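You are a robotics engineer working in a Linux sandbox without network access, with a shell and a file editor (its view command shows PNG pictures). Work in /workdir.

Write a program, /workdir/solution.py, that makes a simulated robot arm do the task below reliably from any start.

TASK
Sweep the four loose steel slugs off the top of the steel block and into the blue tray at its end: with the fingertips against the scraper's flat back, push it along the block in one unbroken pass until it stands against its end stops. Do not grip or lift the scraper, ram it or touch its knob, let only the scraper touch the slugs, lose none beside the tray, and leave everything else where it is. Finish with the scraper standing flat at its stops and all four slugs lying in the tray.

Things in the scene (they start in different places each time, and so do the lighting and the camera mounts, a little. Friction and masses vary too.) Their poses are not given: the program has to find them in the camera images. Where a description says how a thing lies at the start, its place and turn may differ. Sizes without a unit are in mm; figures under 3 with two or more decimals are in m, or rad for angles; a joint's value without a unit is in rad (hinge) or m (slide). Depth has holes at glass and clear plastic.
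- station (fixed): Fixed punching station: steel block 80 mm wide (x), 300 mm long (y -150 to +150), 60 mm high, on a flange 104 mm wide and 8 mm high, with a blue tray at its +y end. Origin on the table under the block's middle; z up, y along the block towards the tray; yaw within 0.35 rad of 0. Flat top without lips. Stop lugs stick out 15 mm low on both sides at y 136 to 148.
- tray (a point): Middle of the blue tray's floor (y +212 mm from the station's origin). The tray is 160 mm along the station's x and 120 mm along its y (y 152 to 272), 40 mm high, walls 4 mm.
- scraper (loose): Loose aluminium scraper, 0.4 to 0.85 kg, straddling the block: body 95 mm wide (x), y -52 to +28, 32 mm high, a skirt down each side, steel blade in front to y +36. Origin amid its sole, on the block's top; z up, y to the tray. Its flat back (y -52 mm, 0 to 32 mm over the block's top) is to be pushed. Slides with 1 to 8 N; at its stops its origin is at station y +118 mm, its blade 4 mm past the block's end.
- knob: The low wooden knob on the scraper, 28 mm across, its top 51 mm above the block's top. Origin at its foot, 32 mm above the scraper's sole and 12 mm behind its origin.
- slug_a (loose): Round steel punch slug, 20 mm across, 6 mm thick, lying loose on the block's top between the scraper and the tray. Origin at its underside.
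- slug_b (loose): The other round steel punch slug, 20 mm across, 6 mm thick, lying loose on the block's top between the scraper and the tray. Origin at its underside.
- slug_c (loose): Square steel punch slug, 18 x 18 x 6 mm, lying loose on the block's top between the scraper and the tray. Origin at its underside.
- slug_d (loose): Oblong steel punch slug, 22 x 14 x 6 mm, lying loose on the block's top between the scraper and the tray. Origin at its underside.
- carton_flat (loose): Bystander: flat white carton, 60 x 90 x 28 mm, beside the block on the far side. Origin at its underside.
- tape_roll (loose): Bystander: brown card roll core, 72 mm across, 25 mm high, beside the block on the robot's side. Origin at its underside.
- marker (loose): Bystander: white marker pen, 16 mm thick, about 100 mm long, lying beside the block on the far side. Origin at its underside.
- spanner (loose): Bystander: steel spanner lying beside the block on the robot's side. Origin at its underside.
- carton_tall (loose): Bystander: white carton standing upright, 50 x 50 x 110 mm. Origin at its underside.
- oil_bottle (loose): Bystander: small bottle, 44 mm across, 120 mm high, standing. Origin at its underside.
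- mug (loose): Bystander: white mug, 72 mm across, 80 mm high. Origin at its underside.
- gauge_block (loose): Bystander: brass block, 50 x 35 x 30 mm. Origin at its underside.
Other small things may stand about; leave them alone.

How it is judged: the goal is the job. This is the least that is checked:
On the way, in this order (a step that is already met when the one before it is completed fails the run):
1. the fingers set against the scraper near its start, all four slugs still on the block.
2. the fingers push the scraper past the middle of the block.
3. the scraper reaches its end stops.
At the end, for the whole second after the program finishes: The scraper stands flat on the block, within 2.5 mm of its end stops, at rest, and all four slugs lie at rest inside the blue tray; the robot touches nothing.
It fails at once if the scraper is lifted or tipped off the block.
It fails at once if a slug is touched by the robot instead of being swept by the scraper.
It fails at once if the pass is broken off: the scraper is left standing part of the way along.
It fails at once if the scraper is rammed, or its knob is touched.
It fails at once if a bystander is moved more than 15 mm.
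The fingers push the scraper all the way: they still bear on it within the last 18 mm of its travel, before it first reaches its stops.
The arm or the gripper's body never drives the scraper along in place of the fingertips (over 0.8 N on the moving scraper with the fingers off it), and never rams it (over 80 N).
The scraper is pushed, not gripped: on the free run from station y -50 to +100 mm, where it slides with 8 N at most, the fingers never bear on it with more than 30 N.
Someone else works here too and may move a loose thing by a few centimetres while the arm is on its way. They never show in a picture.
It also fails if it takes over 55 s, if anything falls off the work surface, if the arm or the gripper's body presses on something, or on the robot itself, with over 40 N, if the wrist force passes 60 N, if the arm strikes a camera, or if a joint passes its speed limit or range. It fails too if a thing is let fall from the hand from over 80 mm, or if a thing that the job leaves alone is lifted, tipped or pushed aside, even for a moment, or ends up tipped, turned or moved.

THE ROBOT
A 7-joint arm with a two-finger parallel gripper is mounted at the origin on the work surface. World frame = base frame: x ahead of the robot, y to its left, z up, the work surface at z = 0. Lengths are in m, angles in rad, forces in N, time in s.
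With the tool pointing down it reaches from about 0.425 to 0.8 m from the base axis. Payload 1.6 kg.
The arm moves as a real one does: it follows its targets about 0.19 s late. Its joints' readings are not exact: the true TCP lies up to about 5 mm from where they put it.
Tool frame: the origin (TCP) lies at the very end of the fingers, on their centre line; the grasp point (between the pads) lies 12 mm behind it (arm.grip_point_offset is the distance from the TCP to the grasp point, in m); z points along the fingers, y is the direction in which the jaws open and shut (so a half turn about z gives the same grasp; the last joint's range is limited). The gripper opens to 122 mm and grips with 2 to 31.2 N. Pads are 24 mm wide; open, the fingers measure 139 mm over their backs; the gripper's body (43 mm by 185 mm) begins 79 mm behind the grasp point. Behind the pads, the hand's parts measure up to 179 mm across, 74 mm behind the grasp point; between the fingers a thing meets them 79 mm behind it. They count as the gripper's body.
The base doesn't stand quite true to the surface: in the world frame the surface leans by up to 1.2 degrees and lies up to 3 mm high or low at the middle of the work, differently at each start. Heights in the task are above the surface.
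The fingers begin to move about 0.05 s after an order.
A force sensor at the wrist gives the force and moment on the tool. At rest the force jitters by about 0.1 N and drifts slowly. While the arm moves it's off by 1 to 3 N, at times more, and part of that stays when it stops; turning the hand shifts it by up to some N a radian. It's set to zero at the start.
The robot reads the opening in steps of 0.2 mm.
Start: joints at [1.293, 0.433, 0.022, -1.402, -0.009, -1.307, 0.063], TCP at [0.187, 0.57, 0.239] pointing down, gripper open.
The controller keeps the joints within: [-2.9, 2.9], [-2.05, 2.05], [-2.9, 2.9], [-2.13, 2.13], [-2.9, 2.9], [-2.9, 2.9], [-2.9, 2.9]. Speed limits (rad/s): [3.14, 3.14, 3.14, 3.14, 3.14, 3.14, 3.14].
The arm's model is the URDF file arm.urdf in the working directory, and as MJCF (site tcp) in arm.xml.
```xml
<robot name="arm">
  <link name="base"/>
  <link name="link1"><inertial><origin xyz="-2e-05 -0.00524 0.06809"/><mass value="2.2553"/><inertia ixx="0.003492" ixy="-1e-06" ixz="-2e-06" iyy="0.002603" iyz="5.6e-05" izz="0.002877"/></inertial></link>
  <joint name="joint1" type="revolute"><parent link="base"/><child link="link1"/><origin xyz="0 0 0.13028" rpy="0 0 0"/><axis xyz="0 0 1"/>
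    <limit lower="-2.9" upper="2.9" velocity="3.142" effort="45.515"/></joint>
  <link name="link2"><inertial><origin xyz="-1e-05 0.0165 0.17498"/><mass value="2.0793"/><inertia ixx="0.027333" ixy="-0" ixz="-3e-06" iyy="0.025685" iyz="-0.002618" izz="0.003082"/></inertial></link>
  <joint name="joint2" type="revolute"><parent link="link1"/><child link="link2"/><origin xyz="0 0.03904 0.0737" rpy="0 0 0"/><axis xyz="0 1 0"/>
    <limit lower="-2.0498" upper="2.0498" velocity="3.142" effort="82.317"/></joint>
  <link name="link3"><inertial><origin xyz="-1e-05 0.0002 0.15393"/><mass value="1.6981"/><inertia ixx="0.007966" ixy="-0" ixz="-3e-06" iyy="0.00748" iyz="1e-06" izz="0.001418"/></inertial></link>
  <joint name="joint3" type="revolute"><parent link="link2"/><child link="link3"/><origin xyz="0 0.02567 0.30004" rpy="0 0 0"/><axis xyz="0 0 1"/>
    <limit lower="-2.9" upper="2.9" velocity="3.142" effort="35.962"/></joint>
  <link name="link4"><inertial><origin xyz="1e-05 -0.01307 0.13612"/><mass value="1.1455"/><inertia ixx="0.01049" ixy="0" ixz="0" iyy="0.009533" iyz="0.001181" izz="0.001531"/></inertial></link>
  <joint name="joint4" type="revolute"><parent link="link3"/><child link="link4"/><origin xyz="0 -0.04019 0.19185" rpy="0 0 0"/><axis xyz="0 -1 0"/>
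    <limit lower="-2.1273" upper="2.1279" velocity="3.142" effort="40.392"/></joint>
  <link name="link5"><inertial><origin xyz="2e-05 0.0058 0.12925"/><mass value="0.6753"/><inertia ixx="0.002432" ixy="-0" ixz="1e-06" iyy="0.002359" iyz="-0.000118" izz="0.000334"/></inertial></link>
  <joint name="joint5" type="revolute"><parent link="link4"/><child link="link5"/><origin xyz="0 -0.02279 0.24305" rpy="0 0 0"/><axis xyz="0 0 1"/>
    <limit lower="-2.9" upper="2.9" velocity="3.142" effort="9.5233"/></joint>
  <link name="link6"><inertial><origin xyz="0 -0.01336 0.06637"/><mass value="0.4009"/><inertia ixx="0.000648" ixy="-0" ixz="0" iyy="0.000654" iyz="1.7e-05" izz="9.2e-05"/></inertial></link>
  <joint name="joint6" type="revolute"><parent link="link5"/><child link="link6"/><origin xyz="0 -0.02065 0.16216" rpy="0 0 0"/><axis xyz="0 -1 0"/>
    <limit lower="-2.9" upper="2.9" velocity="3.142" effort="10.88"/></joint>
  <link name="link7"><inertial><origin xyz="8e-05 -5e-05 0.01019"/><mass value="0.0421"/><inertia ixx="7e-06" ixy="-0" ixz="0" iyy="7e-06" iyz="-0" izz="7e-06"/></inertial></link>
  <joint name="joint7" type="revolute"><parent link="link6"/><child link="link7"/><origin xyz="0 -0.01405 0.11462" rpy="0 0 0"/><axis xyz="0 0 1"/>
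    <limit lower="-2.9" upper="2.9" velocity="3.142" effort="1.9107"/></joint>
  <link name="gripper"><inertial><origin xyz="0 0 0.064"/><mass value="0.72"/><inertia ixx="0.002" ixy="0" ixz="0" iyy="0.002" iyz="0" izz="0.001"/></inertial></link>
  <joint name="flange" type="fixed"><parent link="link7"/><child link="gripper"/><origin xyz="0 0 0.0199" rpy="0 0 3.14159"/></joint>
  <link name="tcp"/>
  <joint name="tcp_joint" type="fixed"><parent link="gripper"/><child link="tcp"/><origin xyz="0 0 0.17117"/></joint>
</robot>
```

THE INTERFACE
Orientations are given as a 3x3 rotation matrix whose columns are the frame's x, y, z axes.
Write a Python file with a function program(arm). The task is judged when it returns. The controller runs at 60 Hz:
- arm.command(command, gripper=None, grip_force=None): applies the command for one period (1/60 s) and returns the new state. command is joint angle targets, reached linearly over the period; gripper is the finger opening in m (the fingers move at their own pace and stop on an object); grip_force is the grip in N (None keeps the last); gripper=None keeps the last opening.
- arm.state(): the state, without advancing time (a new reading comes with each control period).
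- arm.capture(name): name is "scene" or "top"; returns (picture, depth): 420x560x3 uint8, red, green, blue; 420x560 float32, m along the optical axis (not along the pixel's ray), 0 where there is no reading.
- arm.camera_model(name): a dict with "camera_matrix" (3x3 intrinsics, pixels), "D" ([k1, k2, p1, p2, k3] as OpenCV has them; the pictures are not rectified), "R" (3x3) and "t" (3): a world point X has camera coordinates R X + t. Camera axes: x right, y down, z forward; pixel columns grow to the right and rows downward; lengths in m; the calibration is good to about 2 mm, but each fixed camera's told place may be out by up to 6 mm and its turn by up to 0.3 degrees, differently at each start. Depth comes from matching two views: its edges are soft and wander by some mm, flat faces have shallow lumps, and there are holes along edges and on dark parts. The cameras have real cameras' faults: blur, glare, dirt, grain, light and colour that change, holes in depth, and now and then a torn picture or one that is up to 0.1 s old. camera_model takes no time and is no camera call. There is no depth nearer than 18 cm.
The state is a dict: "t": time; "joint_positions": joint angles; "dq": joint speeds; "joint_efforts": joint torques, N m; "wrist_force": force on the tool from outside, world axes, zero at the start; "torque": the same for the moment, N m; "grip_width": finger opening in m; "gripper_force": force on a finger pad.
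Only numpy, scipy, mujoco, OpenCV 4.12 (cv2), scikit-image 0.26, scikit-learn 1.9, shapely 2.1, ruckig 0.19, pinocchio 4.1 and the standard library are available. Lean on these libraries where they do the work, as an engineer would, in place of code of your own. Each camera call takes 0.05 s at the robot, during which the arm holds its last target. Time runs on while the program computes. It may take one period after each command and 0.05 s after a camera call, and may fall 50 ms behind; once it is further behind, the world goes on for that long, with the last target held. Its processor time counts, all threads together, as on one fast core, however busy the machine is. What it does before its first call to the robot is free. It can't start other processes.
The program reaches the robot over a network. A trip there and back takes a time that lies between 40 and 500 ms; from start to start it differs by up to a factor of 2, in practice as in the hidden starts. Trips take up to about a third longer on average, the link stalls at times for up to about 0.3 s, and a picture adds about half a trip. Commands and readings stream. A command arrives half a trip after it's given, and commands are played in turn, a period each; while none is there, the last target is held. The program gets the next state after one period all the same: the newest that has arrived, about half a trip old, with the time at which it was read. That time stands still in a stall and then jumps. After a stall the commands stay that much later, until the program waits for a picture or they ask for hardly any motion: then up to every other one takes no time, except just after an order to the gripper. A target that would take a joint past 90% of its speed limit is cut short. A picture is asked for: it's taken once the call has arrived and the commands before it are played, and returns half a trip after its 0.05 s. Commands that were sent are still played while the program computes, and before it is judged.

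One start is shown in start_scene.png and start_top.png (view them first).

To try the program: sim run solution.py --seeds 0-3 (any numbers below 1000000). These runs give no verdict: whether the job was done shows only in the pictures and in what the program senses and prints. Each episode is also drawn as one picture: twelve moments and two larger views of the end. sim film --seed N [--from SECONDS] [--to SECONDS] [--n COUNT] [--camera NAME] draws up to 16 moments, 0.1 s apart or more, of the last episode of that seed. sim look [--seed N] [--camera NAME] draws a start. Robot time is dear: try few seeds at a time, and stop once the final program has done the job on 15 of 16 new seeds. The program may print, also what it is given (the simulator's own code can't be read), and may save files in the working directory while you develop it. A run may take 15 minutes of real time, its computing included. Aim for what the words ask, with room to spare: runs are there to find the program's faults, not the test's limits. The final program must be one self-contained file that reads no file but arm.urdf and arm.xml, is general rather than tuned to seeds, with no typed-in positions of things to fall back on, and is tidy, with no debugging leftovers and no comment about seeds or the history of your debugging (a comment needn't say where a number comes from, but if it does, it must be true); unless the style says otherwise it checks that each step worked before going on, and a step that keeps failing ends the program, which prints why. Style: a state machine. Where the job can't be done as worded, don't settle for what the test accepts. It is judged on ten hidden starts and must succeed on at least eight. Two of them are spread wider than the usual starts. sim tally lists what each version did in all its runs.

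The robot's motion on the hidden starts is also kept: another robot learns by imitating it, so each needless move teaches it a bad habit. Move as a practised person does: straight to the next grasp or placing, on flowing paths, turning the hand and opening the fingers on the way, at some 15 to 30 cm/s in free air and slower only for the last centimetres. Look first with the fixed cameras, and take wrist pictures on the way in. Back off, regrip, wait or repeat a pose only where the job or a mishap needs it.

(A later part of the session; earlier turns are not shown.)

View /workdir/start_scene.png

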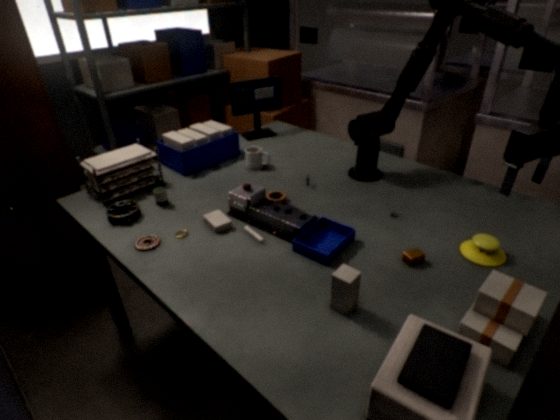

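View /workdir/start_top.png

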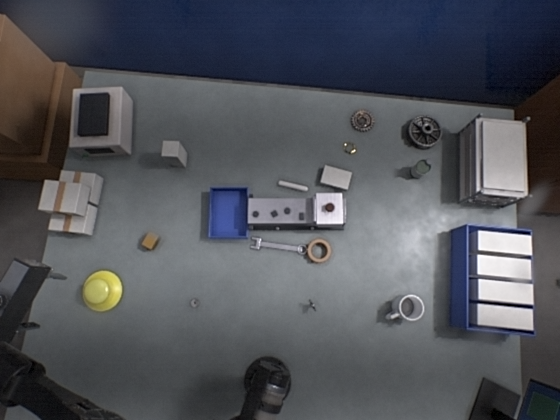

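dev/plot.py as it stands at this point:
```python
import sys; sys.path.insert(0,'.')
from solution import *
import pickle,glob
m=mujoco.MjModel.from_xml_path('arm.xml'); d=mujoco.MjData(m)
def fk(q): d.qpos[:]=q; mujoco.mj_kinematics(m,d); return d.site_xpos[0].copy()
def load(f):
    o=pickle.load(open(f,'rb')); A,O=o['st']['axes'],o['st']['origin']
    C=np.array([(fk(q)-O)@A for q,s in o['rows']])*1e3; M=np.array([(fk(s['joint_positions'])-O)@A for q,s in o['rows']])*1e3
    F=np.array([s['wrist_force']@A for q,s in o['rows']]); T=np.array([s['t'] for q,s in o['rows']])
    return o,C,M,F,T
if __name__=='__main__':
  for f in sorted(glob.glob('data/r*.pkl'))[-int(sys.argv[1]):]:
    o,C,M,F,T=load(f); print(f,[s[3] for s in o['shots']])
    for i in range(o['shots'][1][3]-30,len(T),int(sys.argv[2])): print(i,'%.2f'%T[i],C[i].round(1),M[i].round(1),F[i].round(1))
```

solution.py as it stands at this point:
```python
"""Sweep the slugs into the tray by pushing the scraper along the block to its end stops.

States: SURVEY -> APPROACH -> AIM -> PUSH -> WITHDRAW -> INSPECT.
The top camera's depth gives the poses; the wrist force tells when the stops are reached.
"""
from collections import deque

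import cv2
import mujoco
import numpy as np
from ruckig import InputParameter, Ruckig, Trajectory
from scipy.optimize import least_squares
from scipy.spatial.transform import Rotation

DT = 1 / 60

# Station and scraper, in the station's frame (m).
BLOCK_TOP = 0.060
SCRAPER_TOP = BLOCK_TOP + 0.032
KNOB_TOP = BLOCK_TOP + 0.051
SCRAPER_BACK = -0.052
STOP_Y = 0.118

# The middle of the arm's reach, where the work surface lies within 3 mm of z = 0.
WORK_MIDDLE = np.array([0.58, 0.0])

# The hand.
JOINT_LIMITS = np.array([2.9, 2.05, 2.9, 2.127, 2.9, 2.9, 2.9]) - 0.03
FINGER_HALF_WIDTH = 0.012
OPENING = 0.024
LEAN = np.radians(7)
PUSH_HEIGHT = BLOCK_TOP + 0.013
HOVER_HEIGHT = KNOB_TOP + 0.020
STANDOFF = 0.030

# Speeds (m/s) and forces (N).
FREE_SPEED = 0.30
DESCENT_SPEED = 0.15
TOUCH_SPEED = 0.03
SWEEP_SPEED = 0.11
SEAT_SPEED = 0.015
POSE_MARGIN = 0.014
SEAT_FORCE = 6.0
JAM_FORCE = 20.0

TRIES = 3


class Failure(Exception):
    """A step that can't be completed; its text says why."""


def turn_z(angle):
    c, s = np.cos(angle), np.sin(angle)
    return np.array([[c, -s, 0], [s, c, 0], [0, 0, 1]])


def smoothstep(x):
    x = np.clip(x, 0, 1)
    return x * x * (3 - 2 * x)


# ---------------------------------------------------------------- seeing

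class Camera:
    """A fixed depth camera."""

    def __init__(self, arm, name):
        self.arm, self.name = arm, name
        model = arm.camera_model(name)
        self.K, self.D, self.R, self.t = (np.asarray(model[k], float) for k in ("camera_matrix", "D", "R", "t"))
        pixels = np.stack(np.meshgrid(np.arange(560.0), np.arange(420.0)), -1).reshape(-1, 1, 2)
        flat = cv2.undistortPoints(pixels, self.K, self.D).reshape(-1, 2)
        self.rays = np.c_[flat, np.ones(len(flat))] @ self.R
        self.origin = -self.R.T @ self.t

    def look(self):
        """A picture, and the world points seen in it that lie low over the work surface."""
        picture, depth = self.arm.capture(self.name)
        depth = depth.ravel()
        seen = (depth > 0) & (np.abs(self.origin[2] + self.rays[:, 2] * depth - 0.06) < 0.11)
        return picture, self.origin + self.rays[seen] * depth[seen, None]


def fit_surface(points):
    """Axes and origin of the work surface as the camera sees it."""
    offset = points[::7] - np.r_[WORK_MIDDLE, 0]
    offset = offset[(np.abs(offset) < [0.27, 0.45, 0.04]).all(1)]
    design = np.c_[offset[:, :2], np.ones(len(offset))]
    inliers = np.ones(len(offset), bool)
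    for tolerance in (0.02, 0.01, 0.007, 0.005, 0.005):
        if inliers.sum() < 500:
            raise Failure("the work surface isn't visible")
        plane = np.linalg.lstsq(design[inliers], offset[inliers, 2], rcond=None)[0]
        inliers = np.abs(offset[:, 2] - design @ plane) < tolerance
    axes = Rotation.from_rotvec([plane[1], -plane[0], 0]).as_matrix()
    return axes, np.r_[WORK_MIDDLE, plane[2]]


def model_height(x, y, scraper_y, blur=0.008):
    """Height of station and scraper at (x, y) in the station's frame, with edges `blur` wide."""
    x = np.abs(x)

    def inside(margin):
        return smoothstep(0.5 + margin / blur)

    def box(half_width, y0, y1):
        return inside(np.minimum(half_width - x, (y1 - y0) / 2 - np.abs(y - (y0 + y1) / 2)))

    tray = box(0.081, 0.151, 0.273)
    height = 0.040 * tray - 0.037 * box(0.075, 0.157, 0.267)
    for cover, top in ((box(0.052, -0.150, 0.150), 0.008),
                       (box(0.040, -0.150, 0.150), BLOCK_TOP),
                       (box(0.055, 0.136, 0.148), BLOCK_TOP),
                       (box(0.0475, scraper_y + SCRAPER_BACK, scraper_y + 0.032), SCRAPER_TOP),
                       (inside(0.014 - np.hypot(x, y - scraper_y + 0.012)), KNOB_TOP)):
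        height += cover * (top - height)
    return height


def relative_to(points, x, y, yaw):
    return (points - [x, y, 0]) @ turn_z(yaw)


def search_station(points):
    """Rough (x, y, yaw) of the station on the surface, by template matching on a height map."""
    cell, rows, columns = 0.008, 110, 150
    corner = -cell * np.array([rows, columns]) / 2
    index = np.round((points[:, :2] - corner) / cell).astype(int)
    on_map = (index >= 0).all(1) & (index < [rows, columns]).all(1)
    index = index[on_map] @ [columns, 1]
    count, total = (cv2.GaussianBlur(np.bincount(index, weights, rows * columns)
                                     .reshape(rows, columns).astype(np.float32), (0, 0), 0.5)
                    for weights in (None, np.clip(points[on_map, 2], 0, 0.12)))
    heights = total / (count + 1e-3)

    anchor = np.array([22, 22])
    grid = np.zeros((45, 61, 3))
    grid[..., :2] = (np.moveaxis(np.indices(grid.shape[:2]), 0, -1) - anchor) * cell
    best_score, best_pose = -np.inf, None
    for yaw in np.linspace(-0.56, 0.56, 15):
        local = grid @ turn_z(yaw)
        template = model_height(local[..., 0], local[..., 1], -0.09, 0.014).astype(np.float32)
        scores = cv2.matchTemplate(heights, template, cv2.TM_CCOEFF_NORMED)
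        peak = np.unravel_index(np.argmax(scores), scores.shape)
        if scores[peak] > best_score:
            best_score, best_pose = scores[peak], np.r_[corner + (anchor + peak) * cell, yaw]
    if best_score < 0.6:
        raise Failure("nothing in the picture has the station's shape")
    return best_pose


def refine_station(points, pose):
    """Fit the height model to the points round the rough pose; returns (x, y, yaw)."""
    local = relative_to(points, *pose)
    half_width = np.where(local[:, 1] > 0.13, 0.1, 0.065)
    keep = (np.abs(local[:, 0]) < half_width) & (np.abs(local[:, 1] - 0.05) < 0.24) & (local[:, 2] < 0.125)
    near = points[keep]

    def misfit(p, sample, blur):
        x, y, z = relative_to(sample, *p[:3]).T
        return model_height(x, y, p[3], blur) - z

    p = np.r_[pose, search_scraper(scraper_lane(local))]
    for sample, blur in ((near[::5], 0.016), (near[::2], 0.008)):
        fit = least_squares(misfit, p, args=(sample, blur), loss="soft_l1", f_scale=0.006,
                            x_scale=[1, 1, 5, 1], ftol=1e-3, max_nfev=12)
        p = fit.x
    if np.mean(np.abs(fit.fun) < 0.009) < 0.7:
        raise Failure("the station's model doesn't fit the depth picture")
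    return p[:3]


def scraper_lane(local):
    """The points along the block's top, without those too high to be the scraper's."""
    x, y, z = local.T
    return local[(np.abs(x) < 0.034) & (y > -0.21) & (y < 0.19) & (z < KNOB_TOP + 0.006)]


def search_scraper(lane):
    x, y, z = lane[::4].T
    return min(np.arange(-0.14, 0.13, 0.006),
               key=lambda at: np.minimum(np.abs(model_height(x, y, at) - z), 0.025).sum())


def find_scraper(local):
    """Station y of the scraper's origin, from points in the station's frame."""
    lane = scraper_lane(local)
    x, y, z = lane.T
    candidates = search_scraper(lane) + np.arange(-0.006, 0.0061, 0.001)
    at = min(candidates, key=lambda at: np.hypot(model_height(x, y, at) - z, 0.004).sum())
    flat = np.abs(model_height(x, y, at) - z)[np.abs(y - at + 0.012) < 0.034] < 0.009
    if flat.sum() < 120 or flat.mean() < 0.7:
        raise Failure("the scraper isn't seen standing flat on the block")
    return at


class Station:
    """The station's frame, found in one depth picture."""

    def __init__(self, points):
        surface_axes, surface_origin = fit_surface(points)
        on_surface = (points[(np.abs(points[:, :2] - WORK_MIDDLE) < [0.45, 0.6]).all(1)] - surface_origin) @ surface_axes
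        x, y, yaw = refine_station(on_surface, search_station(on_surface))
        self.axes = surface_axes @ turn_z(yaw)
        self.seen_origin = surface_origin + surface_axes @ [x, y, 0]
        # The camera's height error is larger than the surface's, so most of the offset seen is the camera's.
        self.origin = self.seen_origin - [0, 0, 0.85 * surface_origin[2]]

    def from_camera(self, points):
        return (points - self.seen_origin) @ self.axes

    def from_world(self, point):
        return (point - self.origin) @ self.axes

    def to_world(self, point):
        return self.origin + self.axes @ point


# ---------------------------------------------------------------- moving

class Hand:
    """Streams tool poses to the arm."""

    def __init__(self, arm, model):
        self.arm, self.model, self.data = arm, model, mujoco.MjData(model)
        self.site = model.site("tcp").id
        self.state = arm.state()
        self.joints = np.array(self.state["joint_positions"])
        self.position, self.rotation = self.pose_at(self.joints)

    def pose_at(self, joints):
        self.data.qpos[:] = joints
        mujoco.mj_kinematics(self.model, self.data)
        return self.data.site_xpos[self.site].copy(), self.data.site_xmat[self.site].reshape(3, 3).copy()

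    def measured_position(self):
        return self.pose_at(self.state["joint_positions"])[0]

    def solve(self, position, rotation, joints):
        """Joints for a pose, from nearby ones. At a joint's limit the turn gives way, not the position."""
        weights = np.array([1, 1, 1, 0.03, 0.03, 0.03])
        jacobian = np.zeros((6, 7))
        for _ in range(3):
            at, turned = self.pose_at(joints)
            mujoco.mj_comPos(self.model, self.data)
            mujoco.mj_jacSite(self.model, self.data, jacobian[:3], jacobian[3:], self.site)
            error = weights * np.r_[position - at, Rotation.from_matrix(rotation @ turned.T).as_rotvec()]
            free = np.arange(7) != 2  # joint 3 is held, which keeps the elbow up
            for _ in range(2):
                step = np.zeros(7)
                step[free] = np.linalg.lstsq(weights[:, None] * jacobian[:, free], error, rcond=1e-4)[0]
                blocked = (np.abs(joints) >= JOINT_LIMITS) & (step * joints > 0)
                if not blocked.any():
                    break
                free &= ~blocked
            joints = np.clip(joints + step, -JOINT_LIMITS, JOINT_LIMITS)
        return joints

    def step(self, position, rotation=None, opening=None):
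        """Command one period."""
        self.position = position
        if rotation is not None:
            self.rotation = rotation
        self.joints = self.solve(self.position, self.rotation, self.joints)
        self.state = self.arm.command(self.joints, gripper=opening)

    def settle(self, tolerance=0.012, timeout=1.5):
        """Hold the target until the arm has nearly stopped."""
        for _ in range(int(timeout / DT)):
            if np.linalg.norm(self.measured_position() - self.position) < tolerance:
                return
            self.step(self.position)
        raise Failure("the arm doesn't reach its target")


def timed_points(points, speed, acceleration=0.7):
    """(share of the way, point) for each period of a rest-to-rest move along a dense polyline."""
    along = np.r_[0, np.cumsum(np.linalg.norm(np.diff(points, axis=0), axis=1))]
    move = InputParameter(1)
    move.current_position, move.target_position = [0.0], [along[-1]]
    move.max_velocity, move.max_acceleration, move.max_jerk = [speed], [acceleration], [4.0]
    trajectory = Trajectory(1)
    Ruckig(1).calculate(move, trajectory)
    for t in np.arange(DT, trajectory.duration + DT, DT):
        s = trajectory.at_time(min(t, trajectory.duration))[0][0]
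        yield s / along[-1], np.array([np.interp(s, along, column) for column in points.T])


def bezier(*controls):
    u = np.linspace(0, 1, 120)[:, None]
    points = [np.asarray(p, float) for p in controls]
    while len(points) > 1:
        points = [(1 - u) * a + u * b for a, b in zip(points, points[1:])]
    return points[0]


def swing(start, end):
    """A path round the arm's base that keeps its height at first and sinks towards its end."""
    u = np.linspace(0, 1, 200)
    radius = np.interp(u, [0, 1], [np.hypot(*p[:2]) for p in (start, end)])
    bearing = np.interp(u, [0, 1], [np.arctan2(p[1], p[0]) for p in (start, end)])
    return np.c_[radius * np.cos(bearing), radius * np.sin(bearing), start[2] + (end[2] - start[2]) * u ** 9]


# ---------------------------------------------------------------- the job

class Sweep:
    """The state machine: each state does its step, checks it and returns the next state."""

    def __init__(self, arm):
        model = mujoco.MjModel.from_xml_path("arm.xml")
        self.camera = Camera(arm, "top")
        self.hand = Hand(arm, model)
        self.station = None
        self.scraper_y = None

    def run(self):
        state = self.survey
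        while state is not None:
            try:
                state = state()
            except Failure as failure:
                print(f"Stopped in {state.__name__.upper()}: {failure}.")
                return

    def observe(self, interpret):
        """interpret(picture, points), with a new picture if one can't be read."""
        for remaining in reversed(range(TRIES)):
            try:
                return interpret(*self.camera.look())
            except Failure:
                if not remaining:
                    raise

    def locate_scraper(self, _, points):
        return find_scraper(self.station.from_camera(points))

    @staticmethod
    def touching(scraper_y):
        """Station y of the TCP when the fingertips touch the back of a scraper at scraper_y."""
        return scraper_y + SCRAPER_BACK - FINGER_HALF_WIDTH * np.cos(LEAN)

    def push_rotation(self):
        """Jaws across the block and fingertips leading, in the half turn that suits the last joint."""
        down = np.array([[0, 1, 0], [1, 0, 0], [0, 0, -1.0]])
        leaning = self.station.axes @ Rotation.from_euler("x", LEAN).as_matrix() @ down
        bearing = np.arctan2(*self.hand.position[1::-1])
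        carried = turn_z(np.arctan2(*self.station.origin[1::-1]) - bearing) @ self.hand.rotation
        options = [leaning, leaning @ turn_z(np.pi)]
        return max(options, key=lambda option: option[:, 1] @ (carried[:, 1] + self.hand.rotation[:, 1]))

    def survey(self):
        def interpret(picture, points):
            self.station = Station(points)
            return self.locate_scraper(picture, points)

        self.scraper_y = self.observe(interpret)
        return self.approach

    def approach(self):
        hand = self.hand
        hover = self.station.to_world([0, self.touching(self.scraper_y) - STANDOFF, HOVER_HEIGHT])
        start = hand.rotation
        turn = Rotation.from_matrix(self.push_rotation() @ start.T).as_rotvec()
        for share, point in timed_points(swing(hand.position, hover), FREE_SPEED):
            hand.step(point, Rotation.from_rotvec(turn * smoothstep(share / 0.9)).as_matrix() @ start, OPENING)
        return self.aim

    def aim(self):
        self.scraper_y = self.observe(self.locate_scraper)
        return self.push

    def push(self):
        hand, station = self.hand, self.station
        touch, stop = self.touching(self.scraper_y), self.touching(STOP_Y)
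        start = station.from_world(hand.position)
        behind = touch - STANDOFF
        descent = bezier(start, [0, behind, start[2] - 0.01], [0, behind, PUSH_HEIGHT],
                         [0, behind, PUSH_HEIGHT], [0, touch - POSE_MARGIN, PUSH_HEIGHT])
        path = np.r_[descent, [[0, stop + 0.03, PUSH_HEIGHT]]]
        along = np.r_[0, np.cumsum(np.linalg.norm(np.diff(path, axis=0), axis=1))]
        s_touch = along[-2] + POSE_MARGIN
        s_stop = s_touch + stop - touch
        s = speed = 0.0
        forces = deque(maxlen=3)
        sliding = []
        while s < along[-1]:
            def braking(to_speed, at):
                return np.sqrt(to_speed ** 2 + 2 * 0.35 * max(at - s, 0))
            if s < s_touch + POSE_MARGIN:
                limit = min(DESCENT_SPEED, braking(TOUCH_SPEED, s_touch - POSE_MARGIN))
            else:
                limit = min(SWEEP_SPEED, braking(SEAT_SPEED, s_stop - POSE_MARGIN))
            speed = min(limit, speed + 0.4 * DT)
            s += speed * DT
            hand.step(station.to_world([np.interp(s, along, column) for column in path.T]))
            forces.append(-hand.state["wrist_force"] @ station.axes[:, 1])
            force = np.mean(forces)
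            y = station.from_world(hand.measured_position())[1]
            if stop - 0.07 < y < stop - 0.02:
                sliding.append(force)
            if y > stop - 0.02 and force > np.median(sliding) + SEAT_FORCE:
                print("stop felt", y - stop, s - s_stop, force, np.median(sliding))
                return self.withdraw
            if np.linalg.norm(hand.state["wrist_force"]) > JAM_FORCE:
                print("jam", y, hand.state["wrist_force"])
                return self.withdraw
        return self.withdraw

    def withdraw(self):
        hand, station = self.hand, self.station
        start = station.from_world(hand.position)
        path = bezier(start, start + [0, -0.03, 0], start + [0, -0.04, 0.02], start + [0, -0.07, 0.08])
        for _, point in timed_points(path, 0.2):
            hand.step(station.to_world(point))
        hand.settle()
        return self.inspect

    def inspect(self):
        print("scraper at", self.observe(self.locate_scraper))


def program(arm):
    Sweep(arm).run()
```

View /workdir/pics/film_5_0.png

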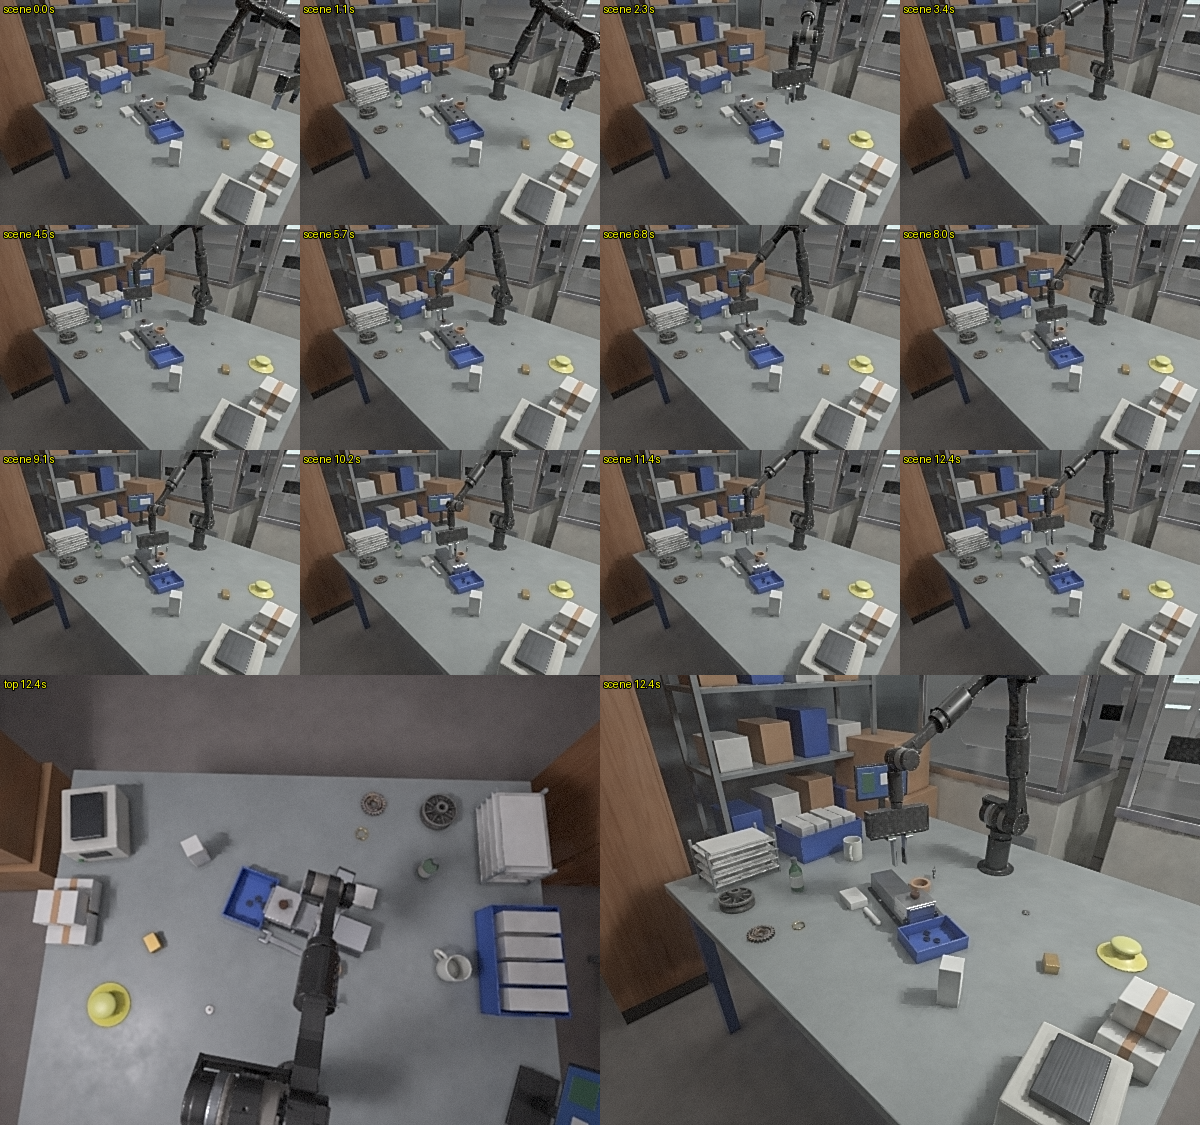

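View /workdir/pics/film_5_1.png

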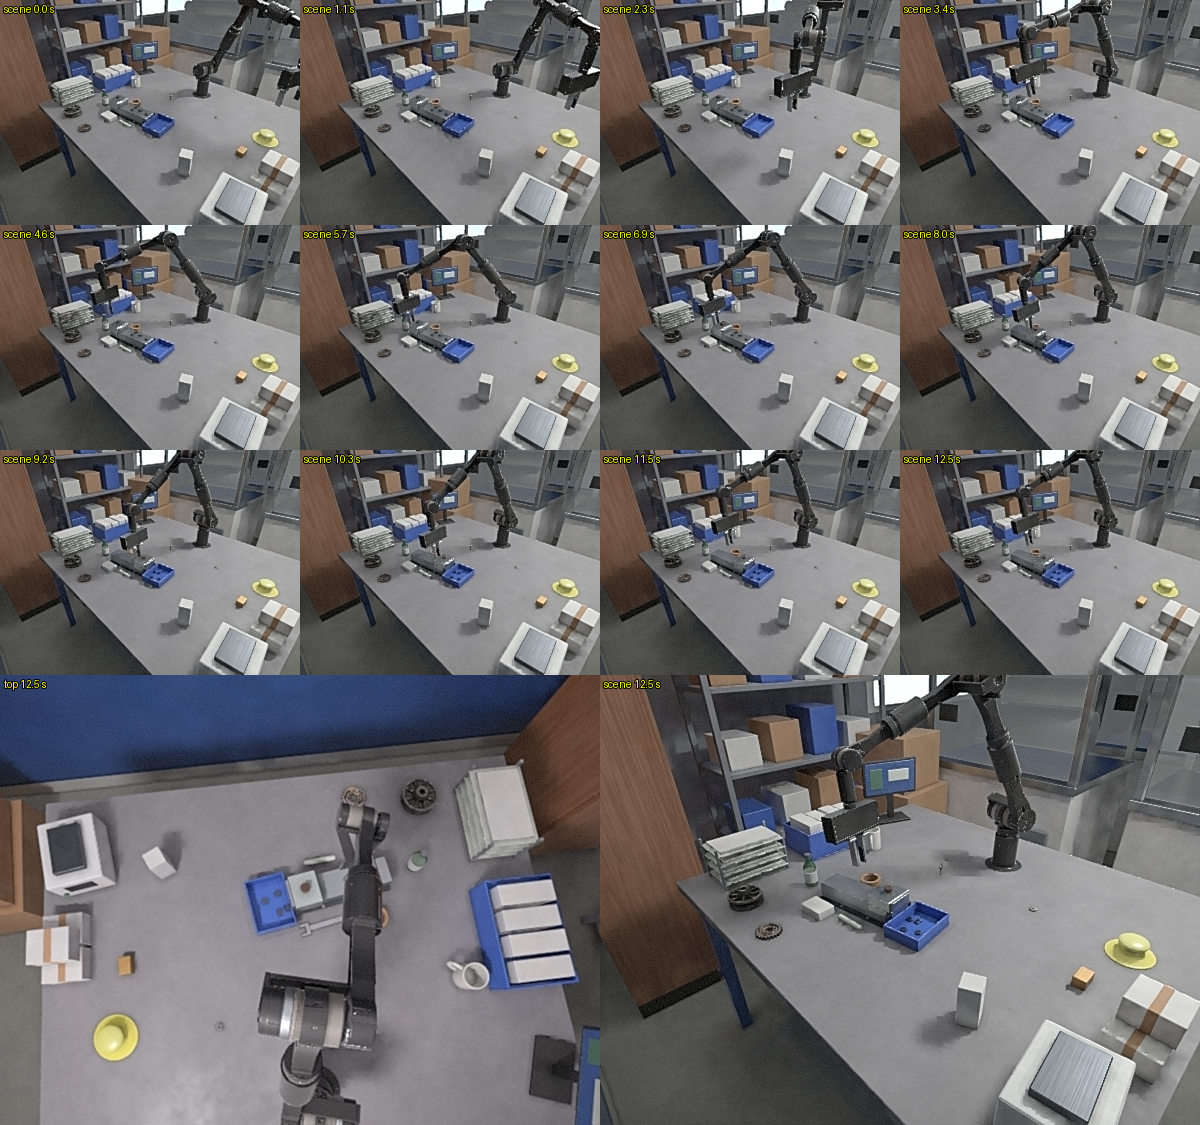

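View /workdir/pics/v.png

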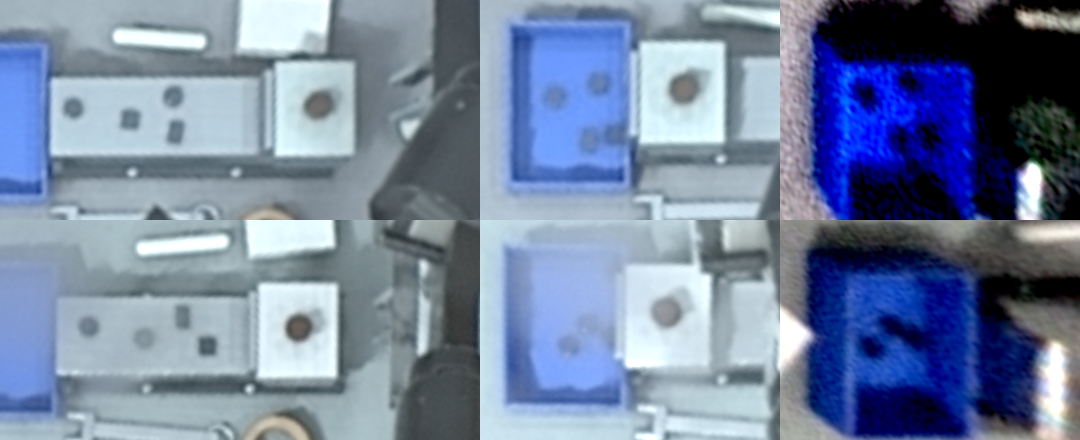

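```bash
cd /workdir; python3 - <<'E'
s=open('solution.py').read()
def rep(a,b):
    global s
    assert s.count(a)==1,a
    s=s.replace(a,b)
rep('''States: SURVEY -> APPROACH -> AIM -> PUSH -> WITHDRAW -> INSPECT.
The top camera's depth gives the poses; the wrist force tells when the stops are reached.''',
'''States: SURVEY -> APPROACH -> AIM -> DESCEND -> PUSH -> SEAT -> WITHDRAW -> INSPECT.
DESCEND, PUSH and SEAT are one unbroken stroke. The top camera's depth gives the poses;
the wrist force tells when the stops are reached.''')
a=s.index('# The hand.'); b=s.index('class Failure')
s=s[:a]+'''# The hand.
JOINT_LIMITS = np.array([2.9, 2.05, 2.9, 2.127, 2.9, 2.9, 2.9]) - 0.03
FINGER_HALF_WIDTH = 0.012
OPENING = 0.024
LEAN = np.radians(7)  # the fingertips lead, so they push low and the hand keeps off the knob

# The stroke (m).
HOVER_HEIGHT = KNOB_TOP + 0.020
PUSH_HEIGHT = BLOCK_TOP + 0.015
STANDOFF = 0.030  # the fingers come down this far behind the scraper
POSE_MARGIN = 0.015  # allowance for the camera's and the arm's errors together
OVERTRAVEL = 0.045  # how far the target may pass the stops: the arm gives about 1 mm per N

# Speeds (m/s).
FREE_SPEED = 0.30
WITHDRAW_SPEED = 0.20
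DESCENT_SPEED = 0.13
TOUCH_SPEED = 0.03
SWEEP_SPEED = 0.11
SEAT_SPEED = 0.018

# Forces (N).
SLIDING_FORCE = 8.0  # the most the free scraper takes
SEAT_FORCE = 4.5  # rise over the sliding force that marks the stops
BUMP_FORCE = 8.0
JAM_FORCE = 18.0

TRIES = 3


'''+s[b:]
rep('''class Station:
''','''def way_is_clear(local, scraper_y):
    """Whether the place behind the scraper where the fingers come down is free."""
    x, y, z = local.T
    behind = scraper_y + SCRAPER_BACK - y
    return np.sum((np.abs(x) < 0.025) & (behind > 0.015) & (behind < 0.06) & (z > PUSH_HEIGHT)) < 25


def count_slugs(picture, camera, station):
    """How many slugs show on the tray's floor, by the area that is less blue than its surroundings."""
    cell, slug_area, slug_top = 0.002, 315e-6, 0.009
    _, eye_y, eye_z = station.from_camera(camera.origin)
    hidden_to = max(edge_y + (edge_y - eye_y) * (edge_z - slug_top) / (eye_z - edge_z)
                    for edge_y, edge_z in ((STOP_Y + 0.028, SCRAPER_TOP), (STOP_Y + 0.036, BLOCK_TOP + 0.02)))
    x, y = np.meshgrid(np.arange(-0.072, 0.073, cell), np.arange(max(hidden_to + 0.003, 0.159), 0.265, cell))
    floor = np.stack([x, y, np.full_like(x, slug_top)], -1) @ station.axes.T + station.seen_origin
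    view = cv2.remap(picture, camera.project(floor), None, cv2.INTER_LINEAR).astype(np.float32)
    red, _, blue = cv2.split(cv2.GaussianBlur(view, (0, 0), 1.0))
    blueness = (blue - red) / (blue + red + 10)
    surroundings = cv2.morphologyEx(blueness, cv2.MORPH_CLOSE, np.ones((21, 21), np.uint8))
    contrast = 1 - blueness / np.maximum(surroundings, 0.05)
    patches = (contrast > max(0.5 * np.percentile(contrast, 99), 0.15)).astype(np.uint8)
    areas = cv2.connectedComponentsWithStats(patches)[2][1:, cv2.CC_STAT_AREA] * cell ** 2
    return min(int(np.floor(areas / slug_area + 0.6).sum()), 4)


class Station:
''')
rep('''self.rays[seen] * depth[seen, None]
''','''self.rays[seen] * depth[seen, None]

    def project(self, points):
        pixels = cv2.projectPoints(points.reshape(-1, 3), cv2.Rodrigues(self.R)[0], self.t, self.K, self.D)[0]
        return pixels.reshape(*points.shape[:-1], 2).astype(np.float32)
''')
rep('''        on_surface = (points[(np.abs(points[:, :2] - WORK_MIDDLE) < [0.45, 0.6]).all(1)] - surface_origin) @ surface_axes
''','''        in_reach = (np.abs(points[:, :2] - WORK_MIDDLE) < [0.45, 0.6]).all(1)
        on_surface = (points[in_reach] - surface_origin) @ surface_axes
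''')
a=s.index('    def step(self'); 
s=s[:a]+'''    def step(self, position, rotation=None, opening=None):
        """Command one period."""
        rotation = self.rotation if rotation is None else rotation
        joints = self.solve(position, rotation, self.joints)
        if np.linalg.norm(self.pose_at(joints)[0] - position) > 0.005:
            raise Failure("the path leaves the arm's reach")
        self.position, self.rotation, self.joints = position, rotation, joints
        self.state = self.arm.command(joints, gripper=opening)
        self.forces.append(self.state["wrist_force"])

    def force(self):
        """The wrist force, smoothed over the last readings."""
        return np.mean(self.forces, axis=0)

    def arrive(self, tolerance=0.025, timeout=2.0):
        """Check that the arm has followed to its target, waiting only if it hasn't yet."""
        for _ in range(int(timeout / DT)):
            if np.linalg.norm(self.measured_position() - self.position) < tolerance:
                return
            self.step(self.position)
        raise Failure("the arm doesn't reach its target")


class Path:
    """A dense polyline, addressed by the distance along it."""

    def __init__(self, points):
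        self.points = points
        self.along = np.r_[0, np.cumsum(np.linalg.norm(np.diff(points, axis=0), axis=1))]
        self.length = self.along[-1]

    def at(self, distance):
        return np.array([np.interp(distance, self.along, column) for column in self.points.T])

    def schedule(self, speed):
        """The distance reached in each period of a smooth move from rest to rest."""
        move = InputParameter(1)
        move.current_position, move.target_position = [0.0], [self.length]
        move.max_velocity, move.max_acceleration, move.max_jerk = [speed], [0.7], [4.0]
        trajectory = Trajectory(1)
        Ruckig(1).calculate(move, trajectory)
        return [trajectory.at_time(min(t, trajectory.duration))[0][0]
                for t in np.arange(DT, trajectory.duration + DT, DT)]


def bezier(*controls):
    u = np.linspace(0, 1, 120)[:, None]
    points = [np.asarray(p, float) for p in controls]
    while len(points) > 1:
        points = [(1 - u) * a + u * b for a, b in zip(points, points[1:])]
    return points[0]


def bearing(vector):
    return np.arctan2(vector[1], vector[0])


def swing(start, end):
    """A path round the arm's base that keeps its height at first and sinks towards its end."""
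    u = np.linspace(0, 1, 200)
    radius = np.interp(u, [0, 1], [np.hypot(*start[:2]), np.hypot(*end[:2])])
    angle = np.interp(u, [0, 1], [bearing(start), bearing(end)])
    return Path(np.c_[radius * np.cos(angle), radius * np.sin(angle), start[2] + (end[2] - start[2]) * u ** 9])


def touching(scraper_y):
    """Station y of the TCP when the fingertips touch the back of a scraper at scraper_y."""
    return scraper_y + SCRAPER_BACK - FINGER_HALF_WIDTH * np.cos(LEAN)


class Stroke:
    """Down behind the scraper and along the block, slow where a contact is due; in the station's frame."""

    def __init__(self, start, scraper_y):
        touch, stop = touching(scraper_y), touching(STOP_Y)
        corner = [0, touch - STANDOFF, PUSH_HEIGHT]
        descent = bezier(start, [0, touch - STANDOFF, start[2] - 0.01], corner, corner,
                         [0, touch - POSE_MARGIN, PUSH_HEIGHT])
        self.path = Path(np.r_[descent, [[0, stop + OVERTRAVEL, PUSH_HEIGHT]]])
        self.touch_from = self.path.along[-2]
        self.touch_to = self.touch_from + 2 * POSE_MARGIN
        self.seat_from = self.touch_from + stop - touch
        self.distance = self.speed = 0.0

    def braking(self, to_speed, at, deceleration):
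        return np.sqrt(to_speed ** 2 + 2 * deceleration * max(at - self.distance, 0))

    def advance(self):
        """The next period's point."""
        limit = min(SWEEP_SPEED, self.braking(SEAT_SPEED, self.seat_from, 0.3))
        if self.distance < self.touch_to:
            limit = min(DESCENT_SPEED, self.braking(TOUCH_SPEED, self.touch_from, 0.2),
                        self.braking(SEAT_SPEED, self.seat_from, 0.3))
        self.speed = min(limit, self.speed + 0.4 * DT)
        self.distance += self.speed * DT
        return self.path.at(self.distance)


# ---------------------------------------------------------------- the job

class Sweep:
    """The state machine: each state does its step, checks it and returns the next state."""

    def __init__(self, arm):
        model = mujoco.MjModel.from_xml_path("arm.xml")
        self.camera = Camera(arm, "top")
        self.hand = Hand(arm, model)
        self.station = None
        self.scraper_y = None
        self.stroke = None
        self.strokes = 0
        self.free_force = None
        self.sliding_force = None
        self.trouble = None

    def run(self):
        state = self.survey
        while state is not None:
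            try:
                state = state()
            except Failure as failure:
                print(f"Stopped in {state.__name__.upper()}: {failure}.")
                return

    def observe(self):
        """Locate the scraper, and the station if it isn't known yet; a bad picture is taken again."""
        for remaining in reversed(range(TRIES)):
            picture, points = self.camera.look()
            try:
                station = self.station or Station(points)
                local = station.from_camera(points)
                self.scraper_y = find_scraper(local)
            except Failure:
                if not remaining:
                    raise
            else:
                self.station = station
                return picture, local

    def push_rotation(self, target):
        """Jaws across the block, by the smaller turn of the hand that the last joint allows."""
        hand = self.hand
        down = np.array([[0, 1, 0], [1, 0, 0], [0, 0, -1.0]])
        leaning = self.station.axes @ Rotation.from_euler("x", LEAN).as_matrix() @ down

        def cost(rotation):
            turn = Rotation.from_matrix(rotation @ hand.rotation.T).as_rotvec()[2]
            last_joint = hand.joints[6] + bearing(target) - bearing(hand.position) - turn
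            return abs(last_joint) > JOINT_LIMITS[6] - 0.2, abs(turn)

        return min((leaning, leaning @ turn_z(np.pi)), key=cost)

    def advance(self):
        """One period of the stroke; returns the TCP's measured station y and the contact force."""
        self.hand.step(self.station.to_world(self.stroke.advance()))
        y = self.station.from_world(self.hand.measured_position())[1]
        return y, (self.hand.force() - self.free_force) @ self.station.axes

    def give_up_stroke(self, why):
        self.trouble = why
        print(f"Backing off: {why}.")
        return self.withdraw

    def survey(self):
        """Find the station and the scraper."""
        _, local = self.observe()
        if not way_is_clear(local, self.scraper_y):
            raise Failure("something stands behind the scraper, where the fingers must go")
        return self.approach

    def approach(self):
        """Swing to above and behind the scraper, turning the hand and closing the fingers on the way."""
        hand = self.hand
        hover = self.station.to_world([0, touching(self.scraper_y) - STANDOFF, HOVER_HEIGHT])
        path, start = swing(hand.position, hover), hand.rotation
        turn = Rotation.from_matrix(self.push_rotation(hover) @ start.T).as_rotvec()
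        for distance in path.schedule(FREE_SPEED):
            share = smoothstep(distance / (0.9 * path.length))
            hand.step(path.at(distance), Rotation.from_rotvec(share * turn).as_matrix() @ start, OPENING)
        if abs(hand.state["grip_width"] - OPENING) > 0.01:
            raise Failure("the fingers don't close to their pushing width")
        return self.aim

    def aim(self):
        """Look again, as the scraper may have been moved meanwhile, and plan the stroke."""
        self.observe()
        self.hand.arrive()
        self.stroke = Stroke(self.station.from_world(self.hand.position), self.scraper_y)
        self.strokes += 1
        self.free_force = self.hand.force()
        self.trouble = None
        return self.descend

    def descend(self):
        """Come down behind the scraper without meeting anything."""
        while self.stroke.distance < self.stroke.touch_from + POSE_MARGIN:
            _, force = self.advance()
            if force[2] > BUMP_FORCE:
                return self.give_up_stroke("the fingers met something on the way down")
        return self.push

    def push(self):
        """Set the fingertips on the scraper's back and sweep to just short of the stops."""
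        resistance = deque(maxlen=45)
        y = -np.inf
        while y < touching(STOP_Y) - POSE_MARGIN - 0.005:
            y, force = self.advance()
            if np.linalg.norm(force) > JAM_FORCE or self.stroke.distance >= self.stroke.path.length:
                return self.give_up_stroke("the scraper doesn't slide freely")
            if y > touching(self.scraper_y) + POSE_MARGIN:
                resistance.append(-force[1])
        self.sliding_force = np.median(resistance) if resistance else SLIDING_FORCE
        return self.seat

    def seat(self):
        """Creep on until the fingers stand still while the force rises."""
        recent = deque(maxlen=12)
        while self.stroke.distance < self.stroke.path.length:
            y, force = self.advance()
            recent.append(y)
            standing = len(recent) == recent.maxlen and y - recent[0] < 0.001
            if (standing and -force[1] > self.sliding_force + SEAT_FORCE) or np.linalg.norm(force) > JAM_FORCE:
                return self.withdraw
        return self.give_up_stroke("the end stops weren't felt")

    def withdraw(self):
        """Draw straight back until the fingers are free, then up, out of the camera's way."""
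        start = self.station.from_world(self.hand.position)
        actual = self.station.from_world(self.hand.measured_position())
        free = np.array([0, min(start[1], actual[1]) - 0.008, max(start[2], actual[2])])
        end = np.array([0, free[1] - 0.05, HOVER_HEIGHT])
        path = Path(np.r_[[start], bezier(free, free - [0, 0.025, 0], end)])
        for distance in path.schedule(WITHDRAW_SPEED):
            self.hand.step(self.station.to_world(path.at(distance)))
        return self.inspect

    def inspect(self):
        """See that the scraper stands flat at its stops and the slugs lie in the tray."""
        picture, _ = self.observe()
        self.hand.arrive()
        short = STOP_Y - self.scraper_y
        if short > 0.008:
            if self.strokes >= TRIES:
                raise Failure(f"the scraper stays {1000 * short:.0f} mm short of its stops"
                              + (f": {self.trouble}" if self.trouble else ""))
            return self.aim
        slugs = count_slugs(picture, self.camera, self.station)
        print(f"The scraper is at its stops; {slugs} of 4 slugs can be made out in the tray"
              + ("." if slugs == 4 else " (its near wall, glare or another slug can hide one)."))
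        return None


def program(arm):
    cv2.setNumThreads(1)
    Sweep(arm).run()
'''
rep('''        self.joints = np.array(self.state["joint_positions"])
''','''        self.forces = deque([self.state["wrist_force"]], maxlen=4)
        self.joints = np.array(self.state["joint_positions"])
''')
rep('''        limit = min(SWEEP_SPEED, self.braking(SEAT_SPEED, self.seat_from, 0.3))
        if self.distance < self.touch_to:
            limit = min(DESCENT_SPEED, self.braking(TOUCH_SPEED, self.touch_from, 0.2),
                        self.braking(SEAT_SPEED, self.seat_from, 0.3))
        self.speed = min(limit, self.speed + 0.4 * DT)
''','''        if self.distance < self.touch_to:
            limit = min(DESCENT_SPEED, self.braking(TOUCH_SPEED, self.touch_from, 0.2))
        else:
            limit = SWEEP_SPEED
        self.speed = min(limit, self.braking(SEAT_SPEED, self.seat_from, 0.3), self.speed + 0.4 * DT)
''')
open('solution.py','w').write(s)
E
cat > dev/wrap.py <<'E'

class _Log:
    def __init__(s, arm): s.arm=arm; s.rows=[]; s.shots=[]
    def state(s): return s.arm.state()
    def camera_model(s,n): return s.arm.camera_model(n)
    def command(s,q,gripper=None,grip_force=None):
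        st=s.arm.command(q,gripper=gripper,grip_force=grip_force); s.rows.append((np.array(q),st)); return st
    def capture(s,n):
        p,d=s.arm.capture(n); s.shots.append((n,p,d,len(s.rows))); return p,d
def program(arm):
    import pickle,time
    cv2.setNumThreads(1)
    a=_Log(arm); j=Sweep(a); ob=j.observe; ys=[]
    def observe():
        r=ob(); ys.append(round(float(j.scraper_y)*1e3)); return r
    j.observe=observe
    try: j.run()
    finally:
        a.capture('scene'); name='r%d'%int(time.time()*1000)
        pickle.dump(dict(rows=a.rows,shots=a.shots,cam={n:arm.camera_model(n) for n in('top','scene')},st=j.station.__dict__,ys=ys),open('/workdir/data/%s.pkl'%name,'wb'))
        print(name,j.station.origin.round(3),'yaw %.2f'%bearing(j.station.axes[:,0]),ys,'slide',j.sliding_force,'shots',len(a.shots))
E
cat > dev/reach.py <<'E'
import sys; sys.path.insert(0,'.')
from solution import *
import itertools,io,contextlib
class Fake:
    def __init__(s): s.q=np.array([1.293, 0.433, 0.022, -1.402, -0.009, -1.307, 0.063]); s.Q=[]
    def camera_model(s,n): return dict(camera_matrix=np.eye(3),D=np.zeros(5),R=np.eye(3),t=np.zeros(3))
    def state(s): return dict(joint_positions=s.q,wrist_force=np.zeros(3),t=len(s.Q)/60,grip_width=.024)
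    def command(s,q,gripper=None): s.q=q; s.Q.append(q); return s.state()
for x,y,yaw in itertools.product([.40,.44,.66],[-.24,.08],[-.4,.4]):
    a=Fake(); j=Sweep(a); st=Station.__new__(Station); st.axes=turn_z(yaw); st.origin=np.array([x,y,0]); j.station=st; j.scraper_y=-.1; j.observe=lambda:0
    s=j.approach; worst=0
    try:
        while s!=j.inspect:
            with contextlib.redirect_stdout(io.StringIO()): s=s()
            worst=max(worst,np.degrees(Rotation.from_matrix(j.hand.pose_at(j.hand.joints)[1]@j.hand.rotation.T).magnitude()))
    except Failure as e: print(e)
    Q=np.array(a.Q); print(x,y,yaw,len(Q)//6/10,'roterr %.1f'%worst,abs(Q).max(0).round(2),(abs(np.diff(Q,axis=0)).max(0)*60).round(2))
E
python3 dev/reach.py
cat > dev/cnt.py <<'E'
import sys; sys.path.insert(0,'.')
from solution import *
import pickle,glob
for f in sorted(glob.glob('data/r*.pkl')):
    o=pickle.load(open(f,'rb'))
    class A: camera_model=staticmethod(lambda n:o['cam'][n])
    st=Station.__new__(Station); st.__dict__=o['st']; c=Camera(A,'top'); tops=[s for s in o['shots'] if s[0]=='top']
    print(f,count_slugs(tops[0][1],c,st),count_slugs(tops[-1][1],c,st))
E
python3 dev/cnt.py
```

```text
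0.4 -0.24 -0.4 12.7 roterr 0.0 [1.29 0.49 0.02 1.98 0.16 1.31 2.14] [0.57 0.21 0.   0.19 0.07 0.42 0.56]
0.4 -0.24 0.4 12.7 roterr 0.0 [1.29 0.68 0.02 2.1  0.11 1.41 2.68] [0.52 0.16 0.   0.39 0.06 0.48 0.82]
0.4 0.08 -0.4 11.3 roterr 15.2 [1.29 0.43 0.02 2.1  0.18 1.31 1.63] [0.74 0.54 0.   0.46 0.11 0.45 0.77]
0.4 0.08 0.4 11.3 roterr 2.9 [1.29 0.43 0.02 2.1  0.17 1.31 2.24] [0.6  0.39 0.   0.31 0.09 0.47 1.05]
0.44 -0.24 -0.4 12.7 roterr 0.0 [1.29 0.53 0.02 1.89 0.15 1.31 2.09] [0.55 0.2  0.   0.18 0.07 0.4  0.54]
0.44 -0.24 0.4 12.7 roterr 0.0 [1.29 0.74 0.02 2.01 0.11 1.45 2.64] [0.51 0.17 0.   0.39 0.06 0.47 0.8 ]
0.44 0.08 -0.4 11.3 roterr 7.4 [1.29 0.43 0.02 2.1  0.18 1.31 1.58] [0.7  0.34 0.   0.42 0.1  0.47 0.73]
0.44 0.08 0.4 11.4 roterr 0.0 [1.29 0.48 0.02 2.04 0.16 1.31 2.22] [0.58 0.21 0.   0.27 0.09 0.44 1.03]
0.66 -0.24 -0.4 12.8 roterr 0.0 [1.29 0.8  0.02 1.4  0.12 1.39 1.83] [0.49 0.15 0.   0.15 0.06 0.3  0.48]
the path leaves the arm's reach
0.66 -0.24 0.4 4.3 roterr 0.0 [1.29 1.25 0.02 1.4  0.08 1.99 2.32] [0.48 1.33 0.   2.72 0.05 1.42 0.71]
0.66 0.08 -0.4 11.5 roterr 0.0 [1.29 0.75 0.02 1.64 0.13 1.31 1.42] [0.54 0.26 0.   0.22 0.08 0.31 0.54]
0.66 0.08 0.4 11.8 roterr 0.0 [1.29 0.87 0.02 1.45 0.12 1.49 2.12] [0.49 0.18 0.   0.24 0.07 0.36 0.86]
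data/r17992246806.pkl 0 4
data/r17992246809.pkl 0 2
```

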